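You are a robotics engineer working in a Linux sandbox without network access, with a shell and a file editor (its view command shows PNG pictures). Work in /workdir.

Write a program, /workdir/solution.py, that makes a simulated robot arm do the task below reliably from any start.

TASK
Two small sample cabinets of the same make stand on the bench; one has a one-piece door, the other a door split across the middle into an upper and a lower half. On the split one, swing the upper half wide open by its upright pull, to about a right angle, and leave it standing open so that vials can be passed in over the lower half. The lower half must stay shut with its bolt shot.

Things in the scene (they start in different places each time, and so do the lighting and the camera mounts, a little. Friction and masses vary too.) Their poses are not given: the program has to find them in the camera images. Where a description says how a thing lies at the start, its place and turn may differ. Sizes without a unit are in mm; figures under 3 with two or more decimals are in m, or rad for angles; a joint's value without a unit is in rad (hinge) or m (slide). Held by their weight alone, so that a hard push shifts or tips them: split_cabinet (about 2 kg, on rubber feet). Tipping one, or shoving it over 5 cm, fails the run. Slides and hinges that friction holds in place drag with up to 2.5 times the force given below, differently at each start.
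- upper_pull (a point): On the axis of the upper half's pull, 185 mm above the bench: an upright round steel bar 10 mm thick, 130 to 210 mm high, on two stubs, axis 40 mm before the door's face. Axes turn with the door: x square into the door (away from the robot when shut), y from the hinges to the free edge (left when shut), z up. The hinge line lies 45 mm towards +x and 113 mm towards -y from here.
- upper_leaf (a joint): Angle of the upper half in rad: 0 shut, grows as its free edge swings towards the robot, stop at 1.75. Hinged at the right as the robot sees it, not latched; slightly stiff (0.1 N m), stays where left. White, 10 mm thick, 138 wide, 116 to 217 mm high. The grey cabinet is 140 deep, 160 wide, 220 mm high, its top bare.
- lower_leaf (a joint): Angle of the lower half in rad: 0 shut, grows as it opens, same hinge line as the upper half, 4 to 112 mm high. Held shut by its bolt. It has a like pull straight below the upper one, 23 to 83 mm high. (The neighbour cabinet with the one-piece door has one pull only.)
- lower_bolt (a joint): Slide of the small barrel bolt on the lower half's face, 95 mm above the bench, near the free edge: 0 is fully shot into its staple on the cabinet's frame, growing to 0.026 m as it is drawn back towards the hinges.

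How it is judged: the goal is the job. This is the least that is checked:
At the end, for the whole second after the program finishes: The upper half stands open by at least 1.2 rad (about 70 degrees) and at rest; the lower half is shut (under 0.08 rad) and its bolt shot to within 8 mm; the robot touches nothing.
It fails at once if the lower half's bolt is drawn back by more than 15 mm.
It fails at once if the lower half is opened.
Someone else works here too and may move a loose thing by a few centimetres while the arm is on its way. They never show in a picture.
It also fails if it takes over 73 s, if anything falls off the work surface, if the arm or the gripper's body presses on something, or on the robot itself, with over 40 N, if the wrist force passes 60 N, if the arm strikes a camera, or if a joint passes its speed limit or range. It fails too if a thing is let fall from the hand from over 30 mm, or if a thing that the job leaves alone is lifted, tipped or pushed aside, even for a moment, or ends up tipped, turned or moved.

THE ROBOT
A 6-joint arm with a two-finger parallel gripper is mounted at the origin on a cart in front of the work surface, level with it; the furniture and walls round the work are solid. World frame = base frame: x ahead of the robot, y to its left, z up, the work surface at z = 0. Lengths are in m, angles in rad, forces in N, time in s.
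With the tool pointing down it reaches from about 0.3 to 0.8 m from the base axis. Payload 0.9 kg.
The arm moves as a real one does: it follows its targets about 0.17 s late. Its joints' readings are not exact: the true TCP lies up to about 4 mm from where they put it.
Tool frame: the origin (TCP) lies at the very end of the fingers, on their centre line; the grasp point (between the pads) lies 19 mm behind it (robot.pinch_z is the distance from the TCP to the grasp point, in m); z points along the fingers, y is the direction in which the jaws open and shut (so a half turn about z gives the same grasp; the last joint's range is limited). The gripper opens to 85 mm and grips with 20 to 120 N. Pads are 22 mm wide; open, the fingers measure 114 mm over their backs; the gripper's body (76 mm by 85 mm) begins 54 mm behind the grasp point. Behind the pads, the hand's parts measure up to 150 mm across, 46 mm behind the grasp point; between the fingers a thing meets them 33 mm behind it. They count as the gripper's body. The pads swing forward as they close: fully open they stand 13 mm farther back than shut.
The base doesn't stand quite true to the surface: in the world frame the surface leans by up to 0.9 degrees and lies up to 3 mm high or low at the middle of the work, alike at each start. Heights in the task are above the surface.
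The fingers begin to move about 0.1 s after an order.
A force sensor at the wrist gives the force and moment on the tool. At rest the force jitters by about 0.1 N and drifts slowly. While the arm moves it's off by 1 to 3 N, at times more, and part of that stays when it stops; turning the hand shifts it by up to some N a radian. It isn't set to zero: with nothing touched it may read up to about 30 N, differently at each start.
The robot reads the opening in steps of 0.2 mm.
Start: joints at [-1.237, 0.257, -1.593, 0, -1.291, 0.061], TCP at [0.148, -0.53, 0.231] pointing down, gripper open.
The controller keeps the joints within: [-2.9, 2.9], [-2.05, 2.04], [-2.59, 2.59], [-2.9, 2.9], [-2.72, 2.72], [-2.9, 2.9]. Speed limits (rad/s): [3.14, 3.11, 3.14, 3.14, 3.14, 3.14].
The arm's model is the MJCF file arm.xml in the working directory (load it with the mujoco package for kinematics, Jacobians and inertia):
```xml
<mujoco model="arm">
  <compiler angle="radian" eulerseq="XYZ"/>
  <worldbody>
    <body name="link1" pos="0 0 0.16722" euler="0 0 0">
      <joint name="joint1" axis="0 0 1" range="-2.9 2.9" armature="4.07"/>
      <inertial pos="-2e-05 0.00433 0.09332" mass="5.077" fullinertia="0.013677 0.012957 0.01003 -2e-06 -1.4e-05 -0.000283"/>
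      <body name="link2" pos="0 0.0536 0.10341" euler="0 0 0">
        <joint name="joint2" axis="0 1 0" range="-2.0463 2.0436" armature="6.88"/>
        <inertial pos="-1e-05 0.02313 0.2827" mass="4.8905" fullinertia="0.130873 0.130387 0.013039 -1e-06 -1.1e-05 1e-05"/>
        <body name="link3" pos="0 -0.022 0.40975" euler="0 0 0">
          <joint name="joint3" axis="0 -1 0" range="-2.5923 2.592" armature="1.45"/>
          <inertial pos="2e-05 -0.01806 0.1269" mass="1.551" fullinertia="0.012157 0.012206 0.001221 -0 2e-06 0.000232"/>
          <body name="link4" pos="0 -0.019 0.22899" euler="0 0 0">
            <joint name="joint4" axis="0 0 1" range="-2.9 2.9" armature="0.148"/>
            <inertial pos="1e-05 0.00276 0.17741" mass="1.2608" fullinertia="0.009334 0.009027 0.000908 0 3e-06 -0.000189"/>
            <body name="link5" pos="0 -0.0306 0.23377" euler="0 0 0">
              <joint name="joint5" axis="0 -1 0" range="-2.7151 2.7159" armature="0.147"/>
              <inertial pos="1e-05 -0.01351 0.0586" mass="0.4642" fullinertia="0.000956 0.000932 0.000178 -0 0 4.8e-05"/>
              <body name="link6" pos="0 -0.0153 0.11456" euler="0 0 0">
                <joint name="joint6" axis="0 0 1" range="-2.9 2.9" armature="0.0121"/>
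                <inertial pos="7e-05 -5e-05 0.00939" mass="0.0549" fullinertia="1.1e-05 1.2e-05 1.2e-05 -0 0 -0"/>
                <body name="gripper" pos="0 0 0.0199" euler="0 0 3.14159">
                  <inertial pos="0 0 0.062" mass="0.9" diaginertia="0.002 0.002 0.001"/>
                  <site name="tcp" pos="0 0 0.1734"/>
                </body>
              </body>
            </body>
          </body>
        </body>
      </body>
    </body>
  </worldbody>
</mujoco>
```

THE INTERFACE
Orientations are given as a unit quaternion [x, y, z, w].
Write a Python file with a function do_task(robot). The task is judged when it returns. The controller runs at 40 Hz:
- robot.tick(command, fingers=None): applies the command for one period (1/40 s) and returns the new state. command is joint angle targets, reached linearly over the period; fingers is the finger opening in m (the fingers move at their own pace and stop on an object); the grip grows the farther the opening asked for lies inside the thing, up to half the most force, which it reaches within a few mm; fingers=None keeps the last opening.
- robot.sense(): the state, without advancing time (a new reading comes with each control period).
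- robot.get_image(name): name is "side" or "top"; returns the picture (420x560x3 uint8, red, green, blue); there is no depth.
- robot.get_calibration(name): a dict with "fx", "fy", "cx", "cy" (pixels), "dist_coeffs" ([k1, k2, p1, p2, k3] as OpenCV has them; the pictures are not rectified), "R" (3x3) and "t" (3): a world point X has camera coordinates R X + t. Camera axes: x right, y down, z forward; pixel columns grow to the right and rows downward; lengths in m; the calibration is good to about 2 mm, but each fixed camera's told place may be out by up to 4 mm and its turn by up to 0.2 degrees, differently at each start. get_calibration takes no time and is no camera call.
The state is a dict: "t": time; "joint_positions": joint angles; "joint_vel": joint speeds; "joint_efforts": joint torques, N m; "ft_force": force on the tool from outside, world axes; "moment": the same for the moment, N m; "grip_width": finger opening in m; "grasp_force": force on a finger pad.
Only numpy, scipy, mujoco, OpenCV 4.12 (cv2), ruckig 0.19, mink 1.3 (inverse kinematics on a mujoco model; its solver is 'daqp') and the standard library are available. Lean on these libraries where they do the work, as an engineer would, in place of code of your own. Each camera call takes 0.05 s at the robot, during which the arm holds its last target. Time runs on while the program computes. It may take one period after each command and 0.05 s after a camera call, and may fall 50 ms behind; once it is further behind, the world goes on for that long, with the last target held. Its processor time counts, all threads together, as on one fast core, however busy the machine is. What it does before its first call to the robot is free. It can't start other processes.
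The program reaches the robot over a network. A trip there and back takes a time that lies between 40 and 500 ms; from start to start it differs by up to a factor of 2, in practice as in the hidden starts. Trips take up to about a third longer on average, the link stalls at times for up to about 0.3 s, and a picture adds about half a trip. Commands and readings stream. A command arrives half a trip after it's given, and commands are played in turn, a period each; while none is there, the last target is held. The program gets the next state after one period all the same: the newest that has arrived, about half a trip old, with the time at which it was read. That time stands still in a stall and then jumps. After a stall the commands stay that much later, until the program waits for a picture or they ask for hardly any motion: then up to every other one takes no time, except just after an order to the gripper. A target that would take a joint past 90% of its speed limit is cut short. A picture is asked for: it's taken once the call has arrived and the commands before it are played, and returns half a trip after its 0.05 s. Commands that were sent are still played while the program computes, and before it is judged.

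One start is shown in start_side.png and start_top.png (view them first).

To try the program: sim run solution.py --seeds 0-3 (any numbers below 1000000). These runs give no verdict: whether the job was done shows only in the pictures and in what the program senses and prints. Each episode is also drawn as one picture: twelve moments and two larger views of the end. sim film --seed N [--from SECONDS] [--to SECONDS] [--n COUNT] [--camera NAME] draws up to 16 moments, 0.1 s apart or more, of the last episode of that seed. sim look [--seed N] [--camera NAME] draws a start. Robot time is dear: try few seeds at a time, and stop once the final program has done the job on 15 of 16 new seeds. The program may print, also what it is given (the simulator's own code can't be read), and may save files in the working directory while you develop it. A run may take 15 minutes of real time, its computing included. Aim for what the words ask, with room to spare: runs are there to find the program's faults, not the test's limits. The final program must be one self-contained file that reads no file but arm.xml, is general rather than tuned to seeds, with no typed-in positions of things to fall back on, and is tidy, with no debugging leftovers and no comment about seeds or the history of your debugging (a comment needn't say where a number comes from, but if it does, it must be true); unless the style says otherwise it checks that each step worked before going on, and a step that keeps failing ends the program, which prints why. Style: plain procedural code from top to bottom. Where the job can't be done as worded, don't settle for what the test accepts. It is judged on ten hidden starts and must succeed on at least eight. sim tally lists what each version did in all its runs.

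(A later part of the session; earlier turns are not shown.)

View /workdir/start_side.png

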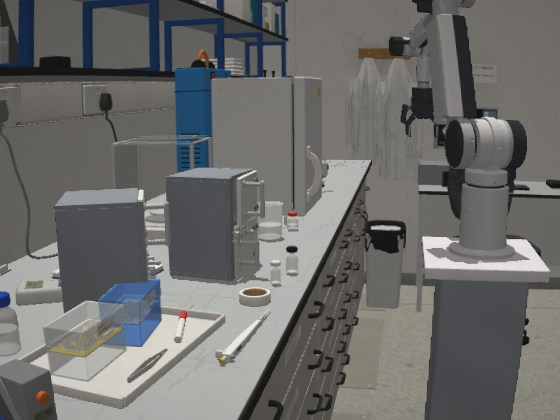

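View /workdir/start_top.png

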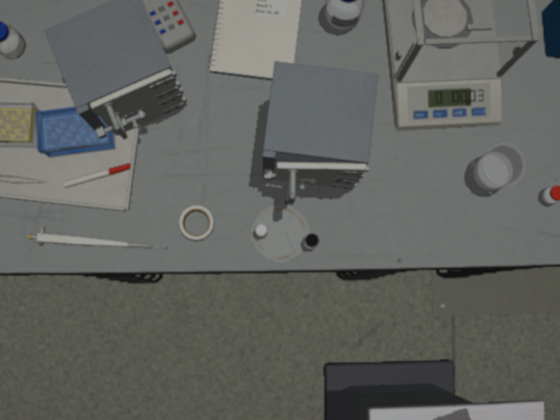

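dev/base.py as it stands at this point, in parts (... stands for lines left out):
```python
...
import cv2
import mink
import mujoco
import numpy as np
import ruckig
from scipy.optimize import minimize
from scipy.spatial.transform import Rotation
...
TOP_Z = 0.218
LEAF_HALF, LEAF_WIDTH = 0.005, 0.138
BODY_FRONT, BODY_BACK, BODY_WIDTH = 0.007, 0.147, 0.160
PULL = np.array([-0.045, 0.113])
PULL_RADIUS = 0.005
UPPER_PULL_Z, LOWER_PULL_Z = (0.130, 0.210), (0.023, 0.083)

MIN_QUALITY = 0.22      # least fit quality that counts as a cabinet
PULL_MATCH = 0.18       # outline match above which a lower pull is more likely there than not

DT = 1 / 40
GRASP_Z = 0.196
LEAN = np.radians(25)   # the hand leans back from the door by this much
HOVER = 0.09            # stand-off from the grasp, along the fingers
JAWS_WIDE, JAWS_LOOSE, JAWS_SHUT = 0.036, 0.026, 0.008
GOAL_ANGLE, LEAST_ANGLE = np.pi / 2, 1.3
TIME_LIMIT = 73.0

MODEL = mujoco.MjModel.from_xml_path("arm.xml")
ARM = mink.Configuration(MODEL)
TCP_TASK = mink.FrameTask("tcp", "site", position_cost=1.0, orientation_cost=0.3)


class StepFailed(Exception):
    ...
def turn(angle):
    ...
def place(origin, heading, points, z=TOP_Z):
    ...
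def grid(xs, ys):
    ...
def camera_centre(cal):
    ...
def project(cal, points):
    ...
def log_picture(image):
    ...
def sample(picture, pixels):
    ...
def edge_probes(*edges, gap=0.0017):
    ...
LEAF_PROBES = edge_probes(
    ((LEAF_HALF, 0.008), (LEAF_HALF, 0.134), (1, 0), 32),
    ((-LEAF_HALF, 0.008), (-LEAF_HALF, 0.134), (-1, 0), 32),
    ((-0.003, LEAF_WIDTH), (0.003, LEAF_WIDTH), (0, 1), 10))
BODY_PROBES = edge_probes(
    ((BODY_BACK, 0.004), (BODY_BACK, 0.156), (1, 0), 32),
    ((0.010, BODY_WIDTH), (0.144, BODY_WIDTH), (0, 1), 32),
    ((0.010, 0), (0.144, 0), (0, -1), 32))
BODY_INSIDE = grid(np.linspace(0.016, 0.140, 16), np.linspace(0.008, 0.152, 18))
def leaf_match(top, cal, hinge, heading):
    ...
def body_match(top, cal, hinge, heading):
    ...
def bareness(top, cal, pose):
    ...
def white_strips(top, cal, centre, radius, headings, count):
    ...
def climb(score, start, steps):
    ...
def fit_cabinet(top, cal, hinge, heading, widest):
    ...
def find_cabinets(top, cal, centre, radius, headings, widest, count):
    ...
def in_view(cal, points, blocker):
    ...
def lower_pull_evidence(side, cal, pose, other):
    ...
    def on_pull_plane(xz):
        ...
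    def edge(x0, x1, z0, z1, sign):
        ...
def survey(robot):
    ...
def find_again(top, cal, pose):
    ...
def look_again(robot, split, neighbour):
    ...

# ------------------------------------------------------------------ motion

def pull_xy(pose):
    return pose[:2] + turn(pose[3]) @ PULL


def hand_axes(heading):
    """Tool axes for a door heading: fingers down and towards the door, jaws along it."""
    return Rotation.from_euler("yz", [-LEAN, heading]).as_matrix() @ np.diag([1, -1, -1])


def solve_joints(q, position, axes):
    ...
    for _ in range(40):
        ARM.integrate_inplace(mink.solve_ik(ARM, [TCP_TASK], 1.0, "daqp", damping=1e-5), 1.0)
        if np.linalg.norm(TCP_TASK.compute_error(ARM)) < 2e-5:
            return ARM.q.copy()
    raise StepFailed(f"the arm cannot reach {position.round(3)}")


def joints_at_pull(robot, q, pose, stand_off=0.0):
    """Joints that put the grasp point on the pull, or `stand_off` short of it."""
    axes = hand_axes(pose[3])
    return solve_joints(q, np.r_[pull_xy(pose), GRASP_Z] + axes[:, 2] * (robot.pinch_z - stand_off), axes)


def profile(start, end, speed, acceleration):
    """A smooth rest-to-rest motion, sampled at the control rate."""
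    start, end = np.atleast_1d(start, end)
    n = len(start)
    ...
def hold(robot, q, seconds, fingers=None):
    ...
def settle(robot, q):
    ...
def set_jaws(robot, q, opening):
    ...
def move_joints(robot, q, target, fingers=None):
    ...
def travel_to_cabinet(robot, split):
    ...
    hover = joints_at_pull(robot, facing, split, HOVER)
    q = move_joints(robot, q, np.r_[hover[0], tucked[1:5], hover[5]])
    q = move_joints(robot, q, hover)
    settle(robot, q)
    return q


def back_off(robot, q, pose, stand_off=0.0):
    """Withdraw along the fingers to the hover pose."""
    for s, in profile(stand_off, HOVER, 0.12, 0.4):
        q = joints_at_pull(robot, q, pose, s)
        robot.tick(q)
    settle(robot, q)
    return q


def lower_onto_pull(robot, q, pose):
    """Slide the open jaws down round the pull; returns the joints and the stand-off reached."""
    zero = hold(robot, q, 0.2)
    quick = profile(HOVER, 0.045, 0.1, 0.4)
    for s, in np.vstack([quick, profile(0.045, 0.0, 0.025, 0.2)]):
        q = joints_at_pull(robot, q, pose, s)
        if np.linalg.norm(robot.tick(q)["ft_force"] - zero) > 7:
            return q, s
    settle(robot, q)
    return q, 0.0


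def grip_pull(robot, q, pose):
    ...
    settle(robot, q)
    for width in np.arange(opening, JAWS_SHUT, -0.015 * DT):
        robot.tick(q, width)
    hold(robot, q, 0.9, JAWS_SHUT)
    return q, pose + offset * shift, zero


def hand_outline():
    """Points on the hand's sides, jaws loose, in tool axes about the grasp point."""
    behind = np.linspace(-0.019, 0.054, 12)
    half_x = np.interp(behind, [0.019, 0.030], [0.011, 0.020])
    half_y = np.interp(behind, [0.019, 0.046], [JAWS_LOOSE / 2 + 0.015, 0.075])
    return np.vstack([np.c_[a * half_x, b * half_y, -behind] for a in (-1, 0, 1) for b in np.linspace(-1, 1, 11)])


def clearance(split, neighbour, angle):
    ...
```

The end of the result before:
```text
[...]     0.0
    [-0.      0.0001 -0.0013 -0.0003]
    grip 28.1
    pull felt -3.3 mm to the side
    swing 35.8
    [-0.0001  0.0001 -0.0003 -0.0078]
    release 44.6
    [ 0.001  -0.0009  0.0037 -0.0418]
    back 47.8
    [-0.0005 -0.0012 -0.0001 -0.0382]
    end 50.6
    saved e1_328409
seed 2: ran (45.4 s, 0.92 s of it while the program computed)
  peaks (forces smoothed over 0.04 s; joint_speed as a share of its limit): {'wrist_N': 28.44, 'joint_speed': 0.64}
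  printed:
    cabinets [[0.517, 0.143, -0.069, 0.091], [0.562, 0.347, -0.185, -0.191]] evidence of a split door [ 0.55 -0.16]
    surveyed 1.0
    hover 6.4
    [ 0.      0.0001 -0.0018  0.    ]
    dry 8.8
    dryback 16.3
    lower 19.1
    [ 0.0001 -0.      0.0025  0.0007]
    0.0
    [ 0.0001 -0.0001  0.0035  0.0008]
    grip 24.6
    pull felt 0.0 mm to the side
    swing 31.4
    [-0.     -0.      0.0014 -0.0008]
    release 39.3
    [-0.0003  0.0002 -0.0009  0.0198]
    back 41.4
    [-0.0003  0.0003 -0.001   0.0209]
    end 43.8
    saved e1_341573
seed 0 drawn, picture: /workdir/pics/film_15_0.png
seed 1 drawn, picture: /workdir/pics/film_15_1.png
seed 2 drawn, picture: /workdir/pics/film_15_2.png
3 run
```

```bash
cd /workdir; python -c "import matplotlib" ; cat > dev/plot.py <<'E'
import sys;sys.path.insert(0,'dev')
import base as V,pickle,numpy as np,cv2
def fk(q):
    V.ARM.update(q);return V.ARM.data.site_xpos[0].copy(),V.ARM.data.site_xmat[0].reshape(3,3).copy()
def panel(Y,lim,title,M,W=1800,H=200):
    im=np.full((H,W,3),255,np.uint8);n=len(Y)
    for g in np.linspace(-lim,lim,9): y=int(H/2-g/lim*H/2);cv2.line(im,(0,y),(W,y),(225,)*3 if g else (150,)*3)
    for m,i in M: cv2.line(im,(i*W//n,0),(i*W//n,H),(0,0,0));cv2.putText(im,m,(i*W//n+2,H-4),0,.4,0)
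    for k in range(Y.shape[1]): cv2.polylines(im,[np.c_[np.arange(n)*W/n,H/2-Y[:,k]/lim*H/2].astype(np.int32)],False,[(0,0,255),(0,160,0),(255,0,0),(0,0,0)][k])
    cv2.putText(im,title+' +-%g'%lim,(4,12),0,.5,0);im[-1]=0;return im
out=[]
for f in sys.argv[1:]:
    d=pickle.load(open(f'data/{f}.pkl','rb'));L=d['L'];M=d['M']
    S=[l[2] for l in L];K=[fk(s['joint_positions']) for s in S];C=np.array([fk(l[0])[0] for l in L])
    h=np.array([np.arctan2(k[1][0,1],-k[1][1,1]) for k in K])
    F=np.array([s['ft_force'] for s in S]);Mo=np.array([s['moment'] for s in S])
    i0=dict(M[::-1])['grip']+5
    rot=lambda A:np.array([np.r_[a[:2]@V.turn(x),a[2]] for a,x in zip(A-A[i0],h)])
    G=np.array([[s['grip_width']*1000,s['grasp_force']] for s in S])
    out+=[panel(rot(F),12,f+' F door frame',M),panel(rot(Mo),2,'M',M,H=120),panel(np.c_[(np.array([k[0] for k in K])-C)*1000],4,'err mm',M,H=100),panel(G,40,'width, grasp',M,H=120)]
cv2.imwrite('pics/plot.png',np.vstack(out))
E
python dev/plot.py e1_337963 e1_328409 e1_341573
```

View /workdir/pics/plot.png

View /workdir/pics/film_15_2.png

```text
Traceback (most recent call last):
  File "<string>", line 1, in <module>
    import matplotlib
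ModuleNotFoundError: No module named 'matplotlib'
```

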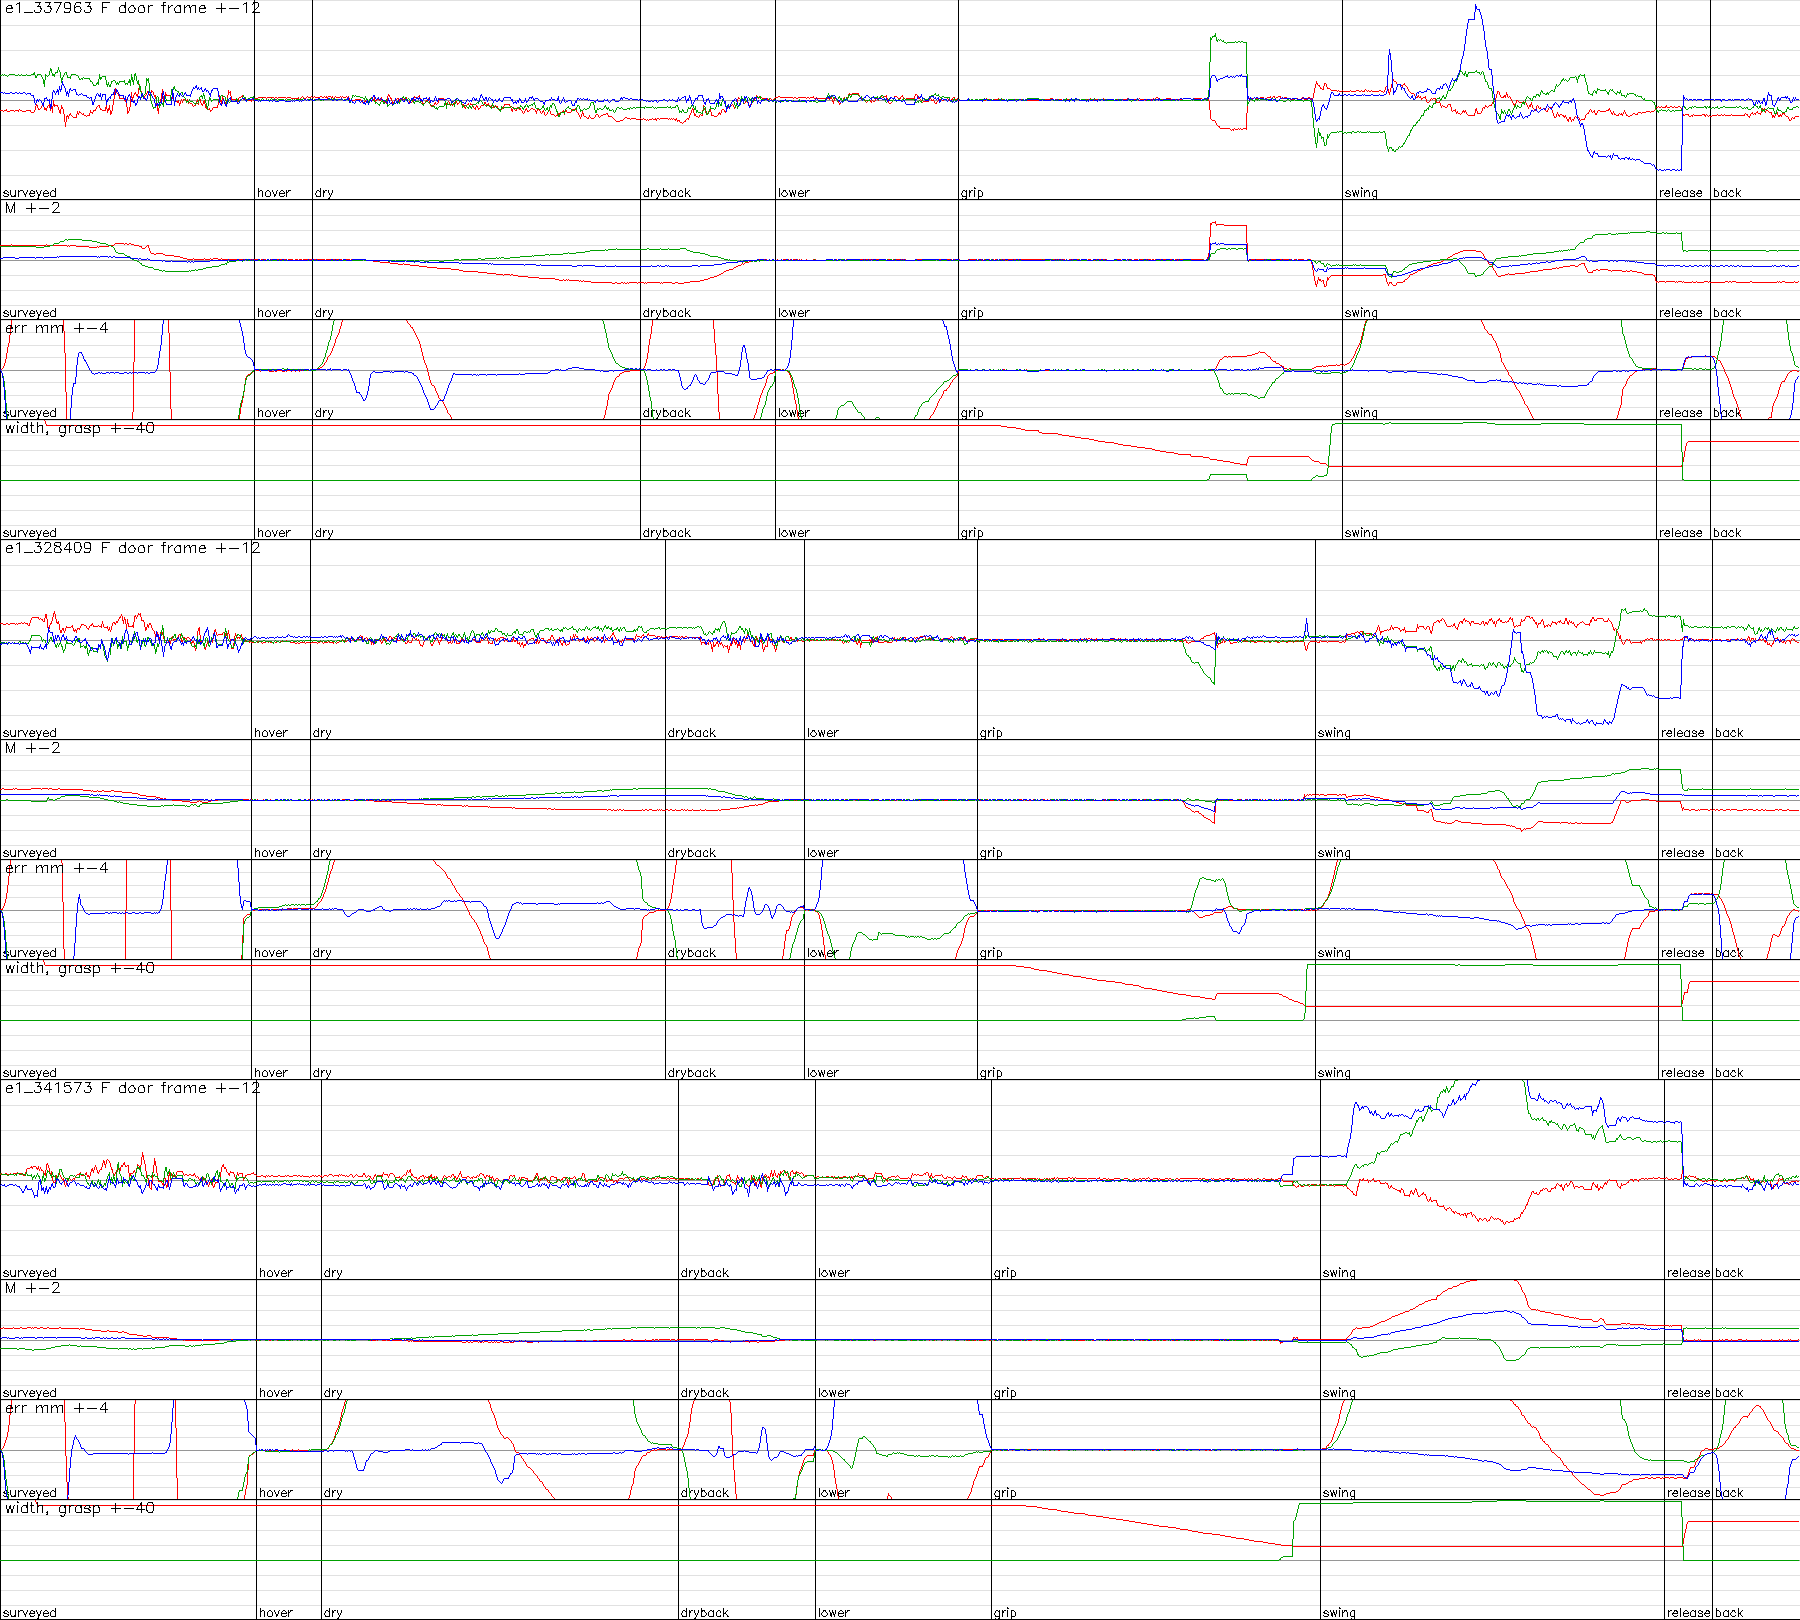

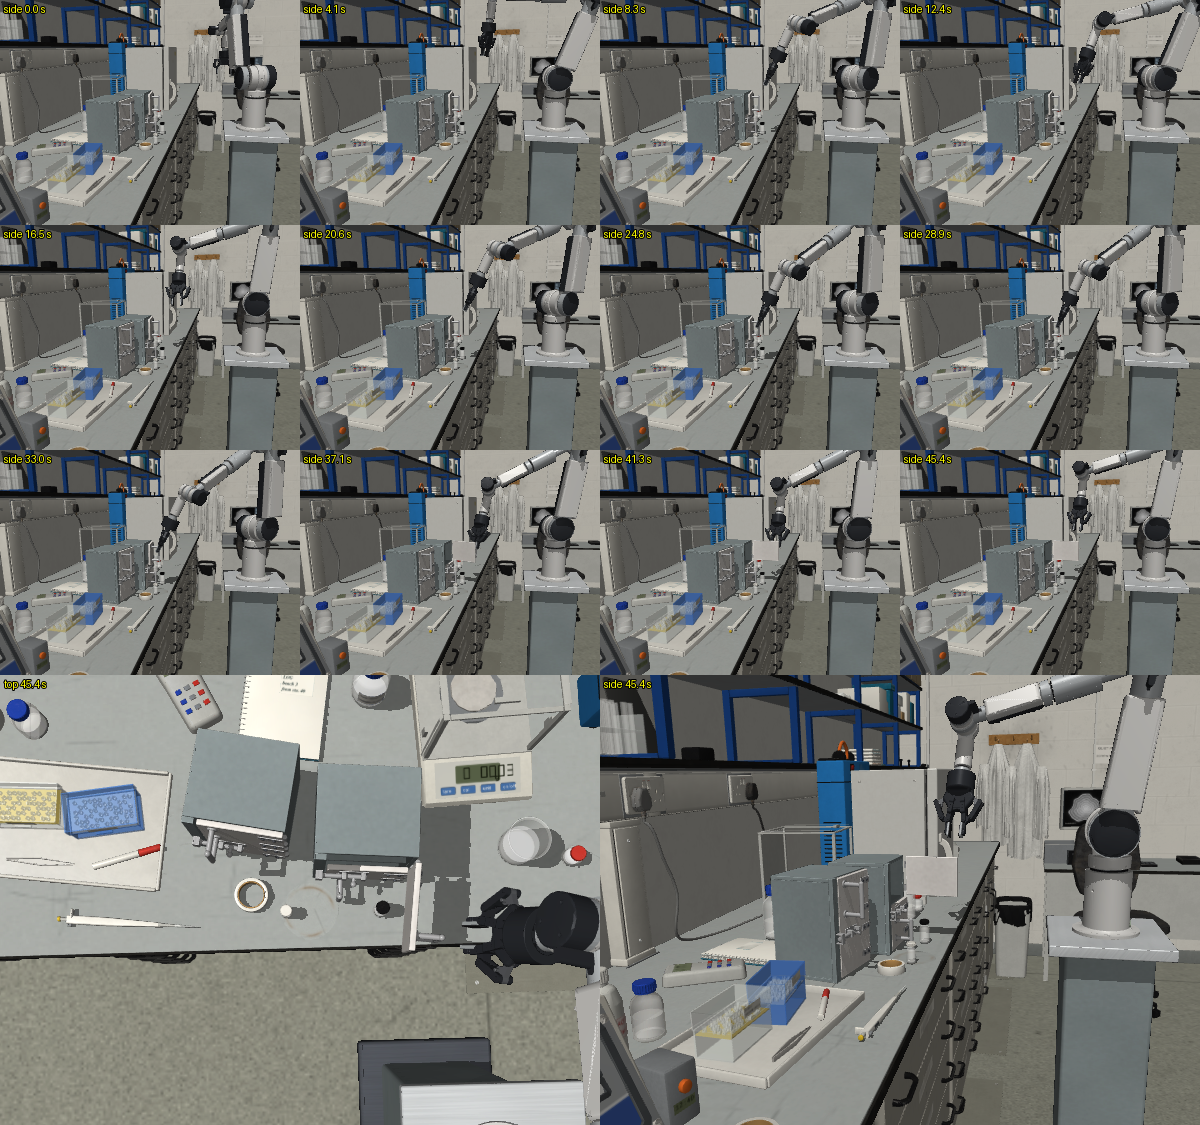

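```bash
cd /workdir; python - <<'E'
import pickle,numpy as np
for f in 'e1_337963 e1_328409 e1_341573'.split():
    d=pickle.load(open(f'data/{f}.pkl','rb'));L=d['L'];M=dict(d['M']);print(f)
    z=L[M['grip']+5][2]['ft_force']
    a=next(i for i in range(M['grip'],M['swing']) if L[i][2]['grasp_force']>0)
    for i in range(a-3,M['swing'],2):
        q,fg,s=L[i];print(i,round(s['t'],2),fg and round(fg*1e3,2),round(s['grip_width']*1e3,2),round(s['grasp_force'],1),(s['ft_force']-z).round(1))
E
```

```text
e1_337963
1054 32.13 10.5 15.19 0.0 [0.1 0.  0. ]
1056 32.18 10.25 14.98 0.0 [ 0.2 -0.   0.1]
1058 32.23 10.0 14.77 0.5 [-0.4  0.7  0.2]
1060 32.43 15.56 13.71 3.6 [-5.6  5.4  2.4]
1062 32.48 15.56 13.5 3.8 [-5.9  5.3  2.9]
1064 32.48 15.56 13.5 3.9 [-6.2  5.6  2.9]
1066 32.53 15.56 13.29 3.6 [-6.1  4.6  2.3]
1068 32.58 15.56 13.08 3.6 [-6.3  4.7  2.5]
1070 32.63 15.56 12.87 3.6 [-6.5  4.4  2.6]
1072 32.7 15.56 12.45 3.5 [-6.3  4.3  2.7]
1074 32.75 15.56 12.24 3.5 [-6.3  4.3  2.8]
1076 32.8 15.56 12.03 3.5 [-6.4  4.3  2.7]
1078 32.85 None 11.82 3.5 [-6.6  4.2  2.8]
1080 32.92 None 11.39 3.5 [-6.6  4.3  2.8]
1082 32.98 None 11.18 3.5 [-6.5  4.3  2.9]
1084 33.02 None 10.76 3.5 [-6.4  4.4  2.8]
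1086 33.08 None 10.55 3.5 [-6.4  4.3  2.8]
1088 33.12 None 10.34 3.5 [-6.6  4.4  2.8]
1090 33.17 None 10.13 3.5 [-6.4  4.3  2.8]
1092 33.23 None 12.45 0.0 [ 0.6 -0.4  0. ]
1094 33.27 None 15.4 0.0 [ 0.2 -0.  -0. ]
1096 33.3 None 15.61 0.0 [0.1 0.1 0.2]
1098 33.35 None 15.61 0.0 [0.4 0.  0.3]
1100 33.4 None 15.61 0.0 [0.1 0.2 0.3]
1102 33.45 None 15.61 0.0 [0.1 0.3 0.2]
1104 33.5 None 15.61 0.0 [0.2 0.2 0.2]
1106 33.5 None 15.61 0.0 [0.2 0.2 0.2]
1108 33.54 None 15.61 0.0 [-0.   0.1  0.2]
1110 33.59 None 15.61 0.0 [0.2 0.1 0.1]
1112 33.64 None 15.61 0.0 [ 0.3  0.2 -0. ]
1114 33.69 None 15.61 0.0 [ 0.1  0.3 -0.1]
1116 33.7 None 15.61 0.0 [0.3 0.2 0.1]
1118 33.75 15.56 15.61 0.0 [ 0.3  0.1 -0.2]
1120 33.8 14.81 15.61 0.0 [0.4 0.1 0.1]
1122 33.85 14.06 15.61 0.0 [ 0.2 -0.   0.2]
1124 33.9 13.31 15.61 0.0 [ 0.2 -0.1  0.2]
1126 34.08 12.56 15.61 0.0 [0.3 0.  0.2]
1128 34.11 11.81 15.61 0.0 [0.  0.1 0.2]
1130 34.14 11.06 15.61 0.0 [ 0.1 -0.1  0.1]
1132 34.19 10.31 15.61 0.0 [0.1 0.  0.2]
1134 34.24 9.56 15.61 0.0 [0.2 0.  0.2]
1136 34.29 8.81 15.61 0.0 [0.1 0.  0.1]
1138 34.32 8.06 15.61 0.0 [ 0.1 -0.   0. ]
1140 34.34 8.0 15.61 0.0 [0.3 0.1 0.2]
1142 34.39 8.0 15.61 0.0 [0.1 0.  0.2]
1144 34.39 8.0 15.61 0.0 [0.1 0.  0.2]
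1146 34.49 8.0 15.4 0.0 [0.2 0.1 0.1]
1148 34.6 8.0 13.71 0.0 [0.1 0.  0.1]
1150 34.65 8.0 13.08 1.4 [ 1.9 -2.2 -0.4]
1152 34.7 8.0 12.24 2.5 [ 3.8 -3.4 -2.1]
1154 34.74 8.0 12.03 2.0 [ 3.2 -2.1 -2.2]
1156 34.79 8.0 11.18 2.3 [ 3.2 -2.8 -1.6]
1158 34.84 8.0 11.18 2.3 [ 3.3 -3.3 -0.7]
1160 34.89 8.0 10.97 2.8 [ 4.4 -3.7 -0.9]
1162 34.98 8.0 9.71 4.5 [ 3.2 -2.9 -0.9]
1164 35.02 8.0 9.28 19.3 [ 3.3 -2.9 -0. ]
1166 35.08 8.0 8.86 34.8 [ 3.  -2.8  0.9]
1168 35.12 8.0 8.86 37.3 [ 2.9 -2.9  0.5]
1170 35.17 8.0 8.86 37.4 [ 2.9 -2.9  0.5]
1172 35.23 8.0 8.86 37.4 [ 3.  -2.8  0.5]
1174 35.27 8.0 8.86 37.4 [ 2.8 -2.8  0.6]
e1_328409
1080 32.74 14.25 17.3 0.0 [ 0.  -0.2  0. ]
1082 32.79 14.0 17.09 0.0 [-0.1 -0.1  0. ]
1084 32.84 13.75 16.88 0.2 [ 0.  -0.6  0.1]
1086 32.89 17.67 16.46 0.8 [ 0.2 -1.7  0.4]
1088 32.96 17.67 16.25 0.9 [ 0.2 -1.9  0.2]
1090 33.01 17.67 16.04 1.1 [ 0.3 -2.2  0.3]
1092 33.06 17.67 15.82 1.3 [ 0.6 -2.7  0.4]
1094 33.11 17.67 15.4 1.3 [ 0.7 -2.7 -0. ]
1096 33.12 17.67 15.4 1.3 [ 0.7 -2.7 -0.2]
1098 33.14 17.67 15.4 1.4 [ 0.8 -2.9 -0.2]
1100 33.19 17.67 14.98 1.6 [ 1.2 -3.2 -0.4]
1102 33.24 17.67 14.77 1.8 [ 1.3 -3.5 -0.3]
1104 33.29 17.67 14.56 1.9 [ 1.7 -3.8 -0.5]
1106 33.33 None 14.35 2.2 [ 1.9 -4.1 -0.6]
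1108 33.36 None 14.35 2.3 [ 2.  -4.2 -0.7]
1110 33.41 None 13.93 2.4 [ 2.3 -4.6 -1. ]
1112 33.46 None 13.71 2.6 [ 2.4 -4.8 -1.2]
1114 33.51 None 16.88 0.0 [-0.1 -0.3  0.8]
1116 33.61 None 17.72 0.0 [-0.4 -0.   0.4]
1118 33.66 None 17.72 0.0 [-0.3  0.1  0.2]
1120 33.71 None 17.72 0.0 [-0.1  0.4  0.3]
1122 33.76 None 17.72 0.0 [-0.1  0.   0. ]
1124 33.81 None 17.72 0.0 [-0.1  0.1 -0. ]
1126 33.86 None 17.72 0.0 [-0.1  0.1  0. ]
1128 33.91 None 17.72 0.0 [-0.4 -0.2  0.1]
1130 33.94 None 17.72 0.0 [-0.3 -0.  -0. ]
1132 33.94 None 17.72 0.0 [-0.3 -0.  -0. ]
1134 33.99 None 17.72 0.0 [ 0.  -0.3  0.1]
1136 34.04 None 17.72 0.0 [-0.2 -0.3 -0.1]
1138 34.09 None 17.72 0.0 [-0.1 -0.2  0.1]
1140 34.14 None 17.72 0.0 [ 0.1 -0.2  0.1]
1142 34.27 17.67 17.72 0.0 [-0.2 -0.1  0.4]
1144 34.33 16.92 17.72 0.0 [-0.1 -0.2  0.3]
1146 34.39 16.17 17.72 0.0 [-0.2 -0.2  0.3]
1148 34.44 15.42 17.72 0.0 [-0.1 -0.2  0.4]
1150 34.49 14.67 17.72 0.0 [-0.2 -0.2  0.3]
1152 34.54 13.92 17.72 0.0 [-0.1 -0.1  0.3]
1154 34.58 13.17 17.72 0.0 [-0.2 -0.2  0.4]
1156 34.62 12.42 17.72 0.0 [-0.2 -0.2  0.5]
1158 34.67 11.67 17.72 0.0 [-0.2 -0.2  0.4]
1160 34.73 10.92 17.72 0.0 [-0.1 -0.2  0.3]
1162 34.76 10.17 17.72 0.0 [-0.2 -0.3  0.3]
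1164 34.78 9.42 17.72 0.0 [-0.1 -0.2  0.3]
1166 34.83 8.67 17.72 0.0 [-0.1 -0.3  0.3]
1168 34.88 8.0 17.72 0.0 [-0.2 -0.1  0.5]
1170 34.93 8.0 17.72 0.0 [-0.2 -0.3  0.3]
1172 35.06 8.0 17.09 0.0 [-0.1 -0.2  0.2]
1174 35.11 8.0 16.25 0.0 [-0.2 -0.2  0.3]
1176 35.16 8.0 15.4 0.0 [-0.1 -0.2  0.3]
1178 35.18 8.0 15.19 0.0 [-0.2 -0.2  0.3]
1180 35.23 8.0 14.35 0.0 [-0.1 -0.1  0.3]
1182 35.28 8.0 13.71 0.0 [-0.1 -0.2  0.3]
1184 35.33 8.0 12.87 0.0 [-0.2 -0.3  0.4]
1186 35.37 8.0 12.24 0.0 [-0.1 -0.2  0.4]
1188 35.38 8.0 12.24 0.0 [-0.  -0.2  0.3]
1190 35.42 8.0 11.39 0.0 [-0.1 -0.2  0.4]
1192 35.48 8.0 10.76 0.0 [-0.2 -0.2  0.4]
1194 35.52 8.0 9.92 1.0 [-0.6  0.9  0.5]
1196 35.63 8.0 9.07 30.7 [-1.3 -0.1  2.5]
1198 35.68 8.0 8.86 37.1 [-0.5  0.3  0.5]
1200 35.73 8.0 8.86 37.1 [-0.3  0.4  0.2]
1202 35.77 8.0 8.86 37.1 [-0.2  0.4  0.3]
e1_341573
1064 30.48 None 10.55 0.0 [ 0.1 -0.1 -0. ]
1066 30.55 8.0 10.34 0.0 [ 0.1 -0.  -0.2]
1068 30.6 8.0 10.13 0.4 [ 0.3 -0.8 -0.2]
1070 30.63 8.0 9.92 2.4 [-0.1 -0.7  0.7]
1072 30.63 8.0 9.92 2.4 [-0.1 -0.7  0.7]
1074 30.63 8.0 9.92 2.4 [-0.1 -0.7  0.7]
1076 30.63 8.0 9.92 2.4 [-0.1 -0.7  0.7]
1078 30.63 8.0 9.92 2.4 [-0.1 -0.7  0.7]
1080 30.9 8.0 9.07 27.0 [-0.8 -0.4  2.7]
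1082 30.95 8.0 8.86 32.1 [-0.8 -0.2  2.9]
1084 31.0 8.0 8.86 37.3 [-0.5 -0.6  2.9]
1086 31.02 8.0 8.86 37.5 [-0.7 -0.8  2.8]
1088 31.07 8.0 8.86 37.5 [-0.7 -0.6  2.8]
1090 31.12 8.0 8.86 37.5 [-0.5 -0.7  2.9]
1092 31.22 8.0 8.86 37.5 [-0.7 -0.6  2.8]
1094 31.27 8.0 8.86 37.5 [-0.5 -0.7  2.9]
1096 31.28 8.0 8.86 37.5 [-0.6 -0.6  2.8]
1098 31.33 8.0 8.86 37.5 [-0.5 -0.7  2.8]
1100 31.38 8.0 8.86 37.5 [-0.5 -0.7  2.9]
```

```bash
cd /workdir; python - <<'E'
s=open('dev/base.py').read()
s=s.replace("""HOVER = 0.09            # stand-off from the grasp, along the fingers
JAWS_WIDE, JAWS_LOOSE, JAWS_SHUT = 0.036, 0.026, 0.008
GOAL_ANGLE, LEAST_ANGLE = np.pi / 2, 1.3
TIME_LIMIT = 73.0
""","""HOVER = 0.08            # stand-off from the grasp, along the fingers
JAWS_WIDE, JAWS_LOOSE = 0.036, 0.024
PAD_FORCE = 6.0         # enough for the stiff hinge, yet the pads slip before they can heave the cabinet
GOAL_ANGLE = np.pi / 2
CRAMPED_ANGLE = 1.35    # the goal is cut back to no less than this when the neighbour is in the hand's way
LAST_START = 44.0       # a try begun later than this might not end within the time limit
""")
s=s.replace('''def joints_at_pull(robot, q, pose, stand_off=0.0):
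    """Joints that put the grasp point on the pull, or `stand_off` short of it."""
    axes = hand_axes(pose[3])
    return solve_joints(q, np.r_[pull_xy(pose), GRASP_Z] + axes[:, 2] * (robot.pinch_z - stand_off), axes)
''','''def joints_at_pull(robot, q, pose, stand_off=0.0, height=GRASP_Z):
    """Joints that put the grasp point on the pull, or `stand_off` short of it."""
    axes = hand_axes(pose[3])
    return solve_joints(q, np.r_[pull_xy(pose), height] + axes[:, 2] * (robot.pinch_z - stand_off), axes)
''')
a=s.index("def back_off");b=s.index("def hand_outline")
s=s[:a]+'''def hover_over_pull(robot, q, split, neighbour):
    """Line the hand up above the pull, following the cabinet if someone has moved it."""
    for _ in range(4):
        before = split
        split, neighbour = look_again(robot, split, neighbour)
        q = move_joints(robot, q, joints_at_pull(robot, q, split, HOVER), JAWS_WIDE)
        settle(robot, q)
        if not has_moved(before, split):
            set_jaws(robot, q, JAWS_WIDE)
            return q, split, neighbour
    raise StepFailed("the split cabinet keeps moving")


def lower_onto_pull(robot, q, pose):
    """Slide the open jaws down round the pull. Returns the joints and whether the way was clear."""
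    zero = hold(robot, q, 0.2)
    for s, in profile(HOVER, 0.0, 0.03, 0.2):
        q = joints_at_pull(robot, q, pose, s)
        if np.linalg.norm(robot.tick(q)["ft_force"] - zero) > 6:
            return q, False
    settle(robot, q)
    return q, True


def withdraw(robot, q):
    """Draw the hand straight back along its fingers to the hover height."""
    ARM.update(q)
    tcp = ARM.get_transform_frame_to_world("tcp", "site")
    start, axes = tcp.translation(), tcp.rotation().as_matrix()
    distance = HOVER - robot.pinch_z + (start[2] - GRASP_Z) / axes[2, 2]
    for s, in profile(0.0, distance, 0.1, 0.4):
        q = solve_joints(q, start - s * axes[:, 2], axes)
        robot.tick(q)
    settle(robot, q)
    return q


def feel_for_pull(robot, q, opening, along):
    """Close slowly until a pad touches the pull. Returns how far the pull lies
    from the middle of the jaws (None if they meet nothing) and the opening at the touch."""
    zero = hold(robot, q, 0.25)
    pushes = [0.0]
    while opening > PULL_RADIUS:
        opening -= (0.008 if opening > JAWS_LOOSE else 0.003) * DT
        state = robot.tick(q, max(opening, 2 * PULL_RADIUS - 0.0005))
        pushes.append((state["ft_force"] - zero) @ along)
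        push = np.mean(pushes[-2:])
        if abs(push) > 0.7 or state["grasp_force"] > 1.5:
            return np.sign(push) * max(state["grip_width"] / 2 - PULL_RADIUS, 0), state["grip_width"]
    return None, opening


def grip_pull(robot, q, pose):
    """Centre the jaws on the pull by touch and grip it lightly. Returns the joints, the pose
    corrected by the touch (None if there is no grip) and the force reading with nothing touched."""
    zero = hold(robot, q, 0.25)
    along = np.r_[turn(pose[3])[:, 1], 0]
    opening = JAWS_WIDE
    for _ in range(3):
        offset, opening = feel_for_pull(robot, q, opening, along)
        if offset is None:
            return q, None, zero
        print(f"pull felt {1000 * offset:.1f} mm to the side")
        if abs(offset) < 0.0007:
            break
        # Stop a little short: the touch itself has nudged hand and pull towards each other.
        pose = pose + np.r_[0.8 * offset * along[:2], 0, 0]
        opening = 2 * PULL_RADIUS + 0.002 + abs(offset)
        q = move_joints(robot, q, joints_at_pull(robot, q, pose), opening + 0.001)
        hold(robot, q, 0.9, opening)
        settle(robot, q)
    opening = 2 * PULL_RADIUS - 0.0003
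    for _ in range(4):
        hold(robot, q, 1.0, opening)
        force = robot.sense()["grasp_force"]
        if 0.7 * PAD_FORCE < force < 1.6 * PAD_FORCE:
            return q, pose, zero
        opening -= np.clip((PAD_FORCE - force) / 18000, -0.0005, 0.0005)    # about 18 N per mm ordered
    return q, None, zero


def swing(robot, q, pose, zero, angle):
    """Carry the pull round the hinge line to `angle`. The hand yields slowly to radial and vertical
    force, which corrects the assumed hinge line. Stops early on a jam or a lost grip."""
    pose, height = pose.copy(), GRASP_Z
    force, pad = np.zeros(3), PAD_FORCE
    for pose[3], in profile(pose[3], pose[2] + angle, 0.16, 0.3):
        q = joints_at_pull(robot, q, pose, height=height)
        state = robot.tick(q)
        force += 0.25 * (state["ft_force"] - zero - force)
        pad += 0.1 * (state["grasp_force"] - pad)
        if np.linalg.norm(force) > 18 or pad < 0.5:
            print(f"swing stopped: wrist force {np.linalg.norm(force):.1f} N, pad force {pad:.1f} N")
            break
        radial = turn(pose[3]) @ PULL / np.linalg.norm(PULL)
        load = np.array([force[:2] @ radial, force[2]])
        give = np.clip(0.0003 * (load - np.clip(load, -1.5, 1.5)), -0.002, 0.002) * DT
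        pose[:2] += give[0] * radial
        height += give[1]
    hold(robot, q, 0.4)
    return q, pose[3]


'''+s[b:]
s=s.replace('''def hand_axes(''','''def has_moved(before, after):
    return np.linalg.norm(pull_xy(after) - pull_xy(before)) > 0.003


def hand_axes(''')
s+='''

def widest_safe_angle(split, neighbour):
    angles = np.linspace(GOAL_ANGLE, CRAMPED_ANGLE, 12)
    return next((a for a in angles if clearance(split, neighbour, a) > 0.008), CRAMPED_ANGLE)


# -------------------------------------------------------------------- task

def open_upper_half(robot):
    split, neighbour = survey(robot)
    q = travel_to_cabinet(robot, split)
    why = "the approach took too long"
    while robot.sense()["t"] < LAST_START:
        q, split, neighbour = hover_over_pull(robot, q, split, neighbour)
        q, clear = lower_onto_pull(robot, q, split)
        if not clear:
            why = "the fingers met something on the way down"
        else:
            seen, neighbour = look_again(robot, split, neighbour)
            if has_moved(split, seen):
                why = "the cabinet was moved during the approach"
            else:
                q, held, zero = grip_pull(robot, q, split)
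                if held is None:
                    why = "no grip on the pull"
                else:
                    goal = widest_safe_angle(split, neighbour)
                    q, split[3] = swing(robot, q, held, zero, goal)
'''
s=s[:s.index("def open_upper_half")]+'''def try_to_open(robot, q, split, neighbour, goal):
    """One try, from the hover pose and back to it.
    Returns the joints, the pose the cabinet should now have, and what to report if it is not open."""
    q, clear = lower_onto_pull(robot, q, split)
    if not clear:
        return withdraw(robot, q), split, "the fingers met something on the way down"
    seen, _ = look_again(robot, split, neighbour)
    if has_moved(split, seen):
        return withdraw(robot, q), seen, "the cabinet was moved during the approach"
    q, held, zero = grip_pull(robot, q, split)
    if held is None:
        set_jaws(robot, q, JAWS_WIDE)
        return withdraw(robot, q), split, "no grip on the pull"
    q, heading = swing(robot, q, held, zero, goal)
    set_jaws(robot, q, JAWS_LOOSE)
    return withdraw(robot, q), np.r_[split[:3], heading], "the upper half did not come all the way"


def open_upper_half(robot):
    split, neighbour = survey(robot)
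    q = travel_to_cabinet(robot, split)
    for _ in range(4):
        q, split, neighbour = hover_over_pull(robot, q, split, neighbour)
        goal = widest_safe_angle(split, neighbour)
        if goal < GOAL_ANGLE:
            print(f"the neighbour leaves the hand room for only {goal:.2f} rad")
        q, split, why = try_to_open(robot, q, split, neighbour, goal)
        split, neighbour = look_again(robot, split, neighbour)
        angle = split[3] - split[2]
        if angle > goal - 0.1:
            print(f"done: the upper half stands open by {angle:.2f} rad")
            return
        print(f"open by {angle:.2f} rad: {why}")
        if robot.sense()["t"] > LAST_START:
            raise StepFailed(f"{why}, and there is no time for another try")
    raise StepFailed(f"{why}, after four tries")


def do_task(robot):
    try:
        open_upper_half(robot)
    except StepFailed as failure:
        print("stopped:", failure)
'''
open('solution.py','w').write(s)
E
cat > dev/wrap.py <<'E'

def _wrap(name,label):
    f=globals()[name]
    def g(robot,*a,**k):
        robot.mark(label);r=f(robot,*a,**k);return r
    globals()[name]=g
for _n,_l in(('lower_onto_pull','lower'),('grip_pull','grip'),('swing','swing'),('withdraw','back'),('hover_over_pull','hover')): _wrap(_n,_l)
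_la=look_again
def look_again(robot,s,n):
    a,b=_la(robot,s,n);print('  look',(a-s).round(4),(b-n).round(4) if b is not n else 'hidden');return a,b
_do=do_task
def do_task(robot):
    r=_Rec(robot)
    try:_do(r)
    finally:r.save('w')
E
cat solution.py dev/rec.py dev/wrap.py > dev/exp2.py; sim run dev/exp2.py --seeds 0,2,160,162
```

```text
seed 0: ran (38.66 s, 0.59 s of it while the program computed)
  peaks (forces smoothed over 0.04 s; joint_speed as a share of its limit): {'wrist_N': 11.89, 'joint_speed': 0.41}
  printed:
    cabinets [[0.581, 0.218, 0.281, 0.518], [0.661, 0.472, 0.013, 0.008]] evidence of a split door [ 0.41 -0.04]
    hover 7.2
      look [ 0.0001 -0.0001  0.0008 -0.    ] [-0.     -0.0001  0.0012 -0.0004]
    lower 8.4
      look [ 0.0001  0.0001 -0.0006  0.0022] [-0.0001  0.0001 -0.0014 -0.0005]
    grip 13.2
    pull felt 2.4 mm to the side
    pull felt -0.1 mm to the side
    swing 23.7
    back 34.0
      look [-0.0001 -0.0009  0.002  -0.002 ] [-0.0001  0.0001 -0.0018 -0.0005]
    done: the upper half stands open by 1.57 rad
    saved w_337963
seed 2: ran (34.4 s, 0.69 s of it while the program computed)
  peaks (forces smoothed over 0.04 s; joint_speed as a share of its limit): {'wrist_N': 11.17, 'joint_speed': 0.41}
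  printed:
    cabinets [[0.517, 0.143, -0.069, 0.091], [0.562, 0.347, -0.185, -0.191]] evidence of a split door [ 0.55 -0.16]
    hover 6.4
      look [0.     0.0001 0.0002 0.    ] [-0.      0.     -0.0032 -0.0002]
    lower 7.2
      look [ 0.      0.     -0.0002 -0.    ] [-0.0001 -0.     -0.0006 -0.0006]
    grip 11.6
    pull felt 0.0 mm to the side
    swing 19.7
    back 30.3
      look [-0.0012  0.0001 -0.004   0.0032] [-0.0001  0.     -0.0005 -0.0009]
    done: the upper half stands open by 1.58 rad
    saved w_341573
seed 160: ran (32.23 s, 0.4 s of it while the program computed)
  peaks (forces smoothed over 0.04 s; joint_speed as a share of its limit): {'wrist_N': 9.16, 'joint_speed': 0.41}
  printed:
    cabinets [[0.557, 0.355, 0.502, 0.618], [0.532, 0.159, -0.174, -0.172]] evidence of a split door [ 0.42 -0.08]
    hover 6.3
      look [ 0.     -0.      0.0005 -0.0008] [ 0.     -0.0001 -0.0007  0.0001]
    the neighbour leaves the hand room for only 1.35 rad
    lower 7.2
      look [-0.      0.     -0.0008  0.0005] [-0.      0.0001 -0.0002 -0.0009]
    grip 11.4
    pull felt 0.7 mm to the side
    swing 19.1
    back 28.4
      look [-0.0027 -0.0005 -0.0121 -0.039 ] hidden
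    done: the upper half stands open by 1.32 rad
    saved w_329518
seed 162: ran (39.82 s, 0.81 s of it while the program computed)
  peaks (forces smoothed over 0.04 s; joint_speed as a share of its limit): {'wrist_N': 8.99, 'joint_speed': 0.41}
  printed:
    cabinets [[0.558, 0.378, 0.436, 0.568], [0.553, 0.125, 0.165, 0.16]] evidence of a split door [0.31 0.01]
    hover 7.4
      look [ 0.0001 -0.0002  0.0021  0.0007] [-0.     -0.0001 -0.0022 -0.0005]
    the neighbour leaves the hand room for only 1.35 rad
    lower 8.6
      look [ 0.     -0.     -0.0019 -0.0004] [-0.     -0.0001  0.0012 -0.0003]
    grip 13.6
    pull felt -4.3 mm to the side
    pull felt -0.8 mm to the side
    pull felt -0.0 mm to the side
    swing 25.7
    back 35.2
      look [ 0.0006 -0.0005  0.0031 -0.0132] hidden
    done: the upper half stands open by 1.33 rad
    saved w_333649
seed 0 drawn, picture: /workdir/pics/film_19_0.png
seed 2 drawn, picture: /workdir/pics/film_19_2.png
seed 160 drawn, picture: /workdir/pics/film_19_160.png
seed 162 drawn, picture: /workdir/pics/film_19_162.png
4 run
```

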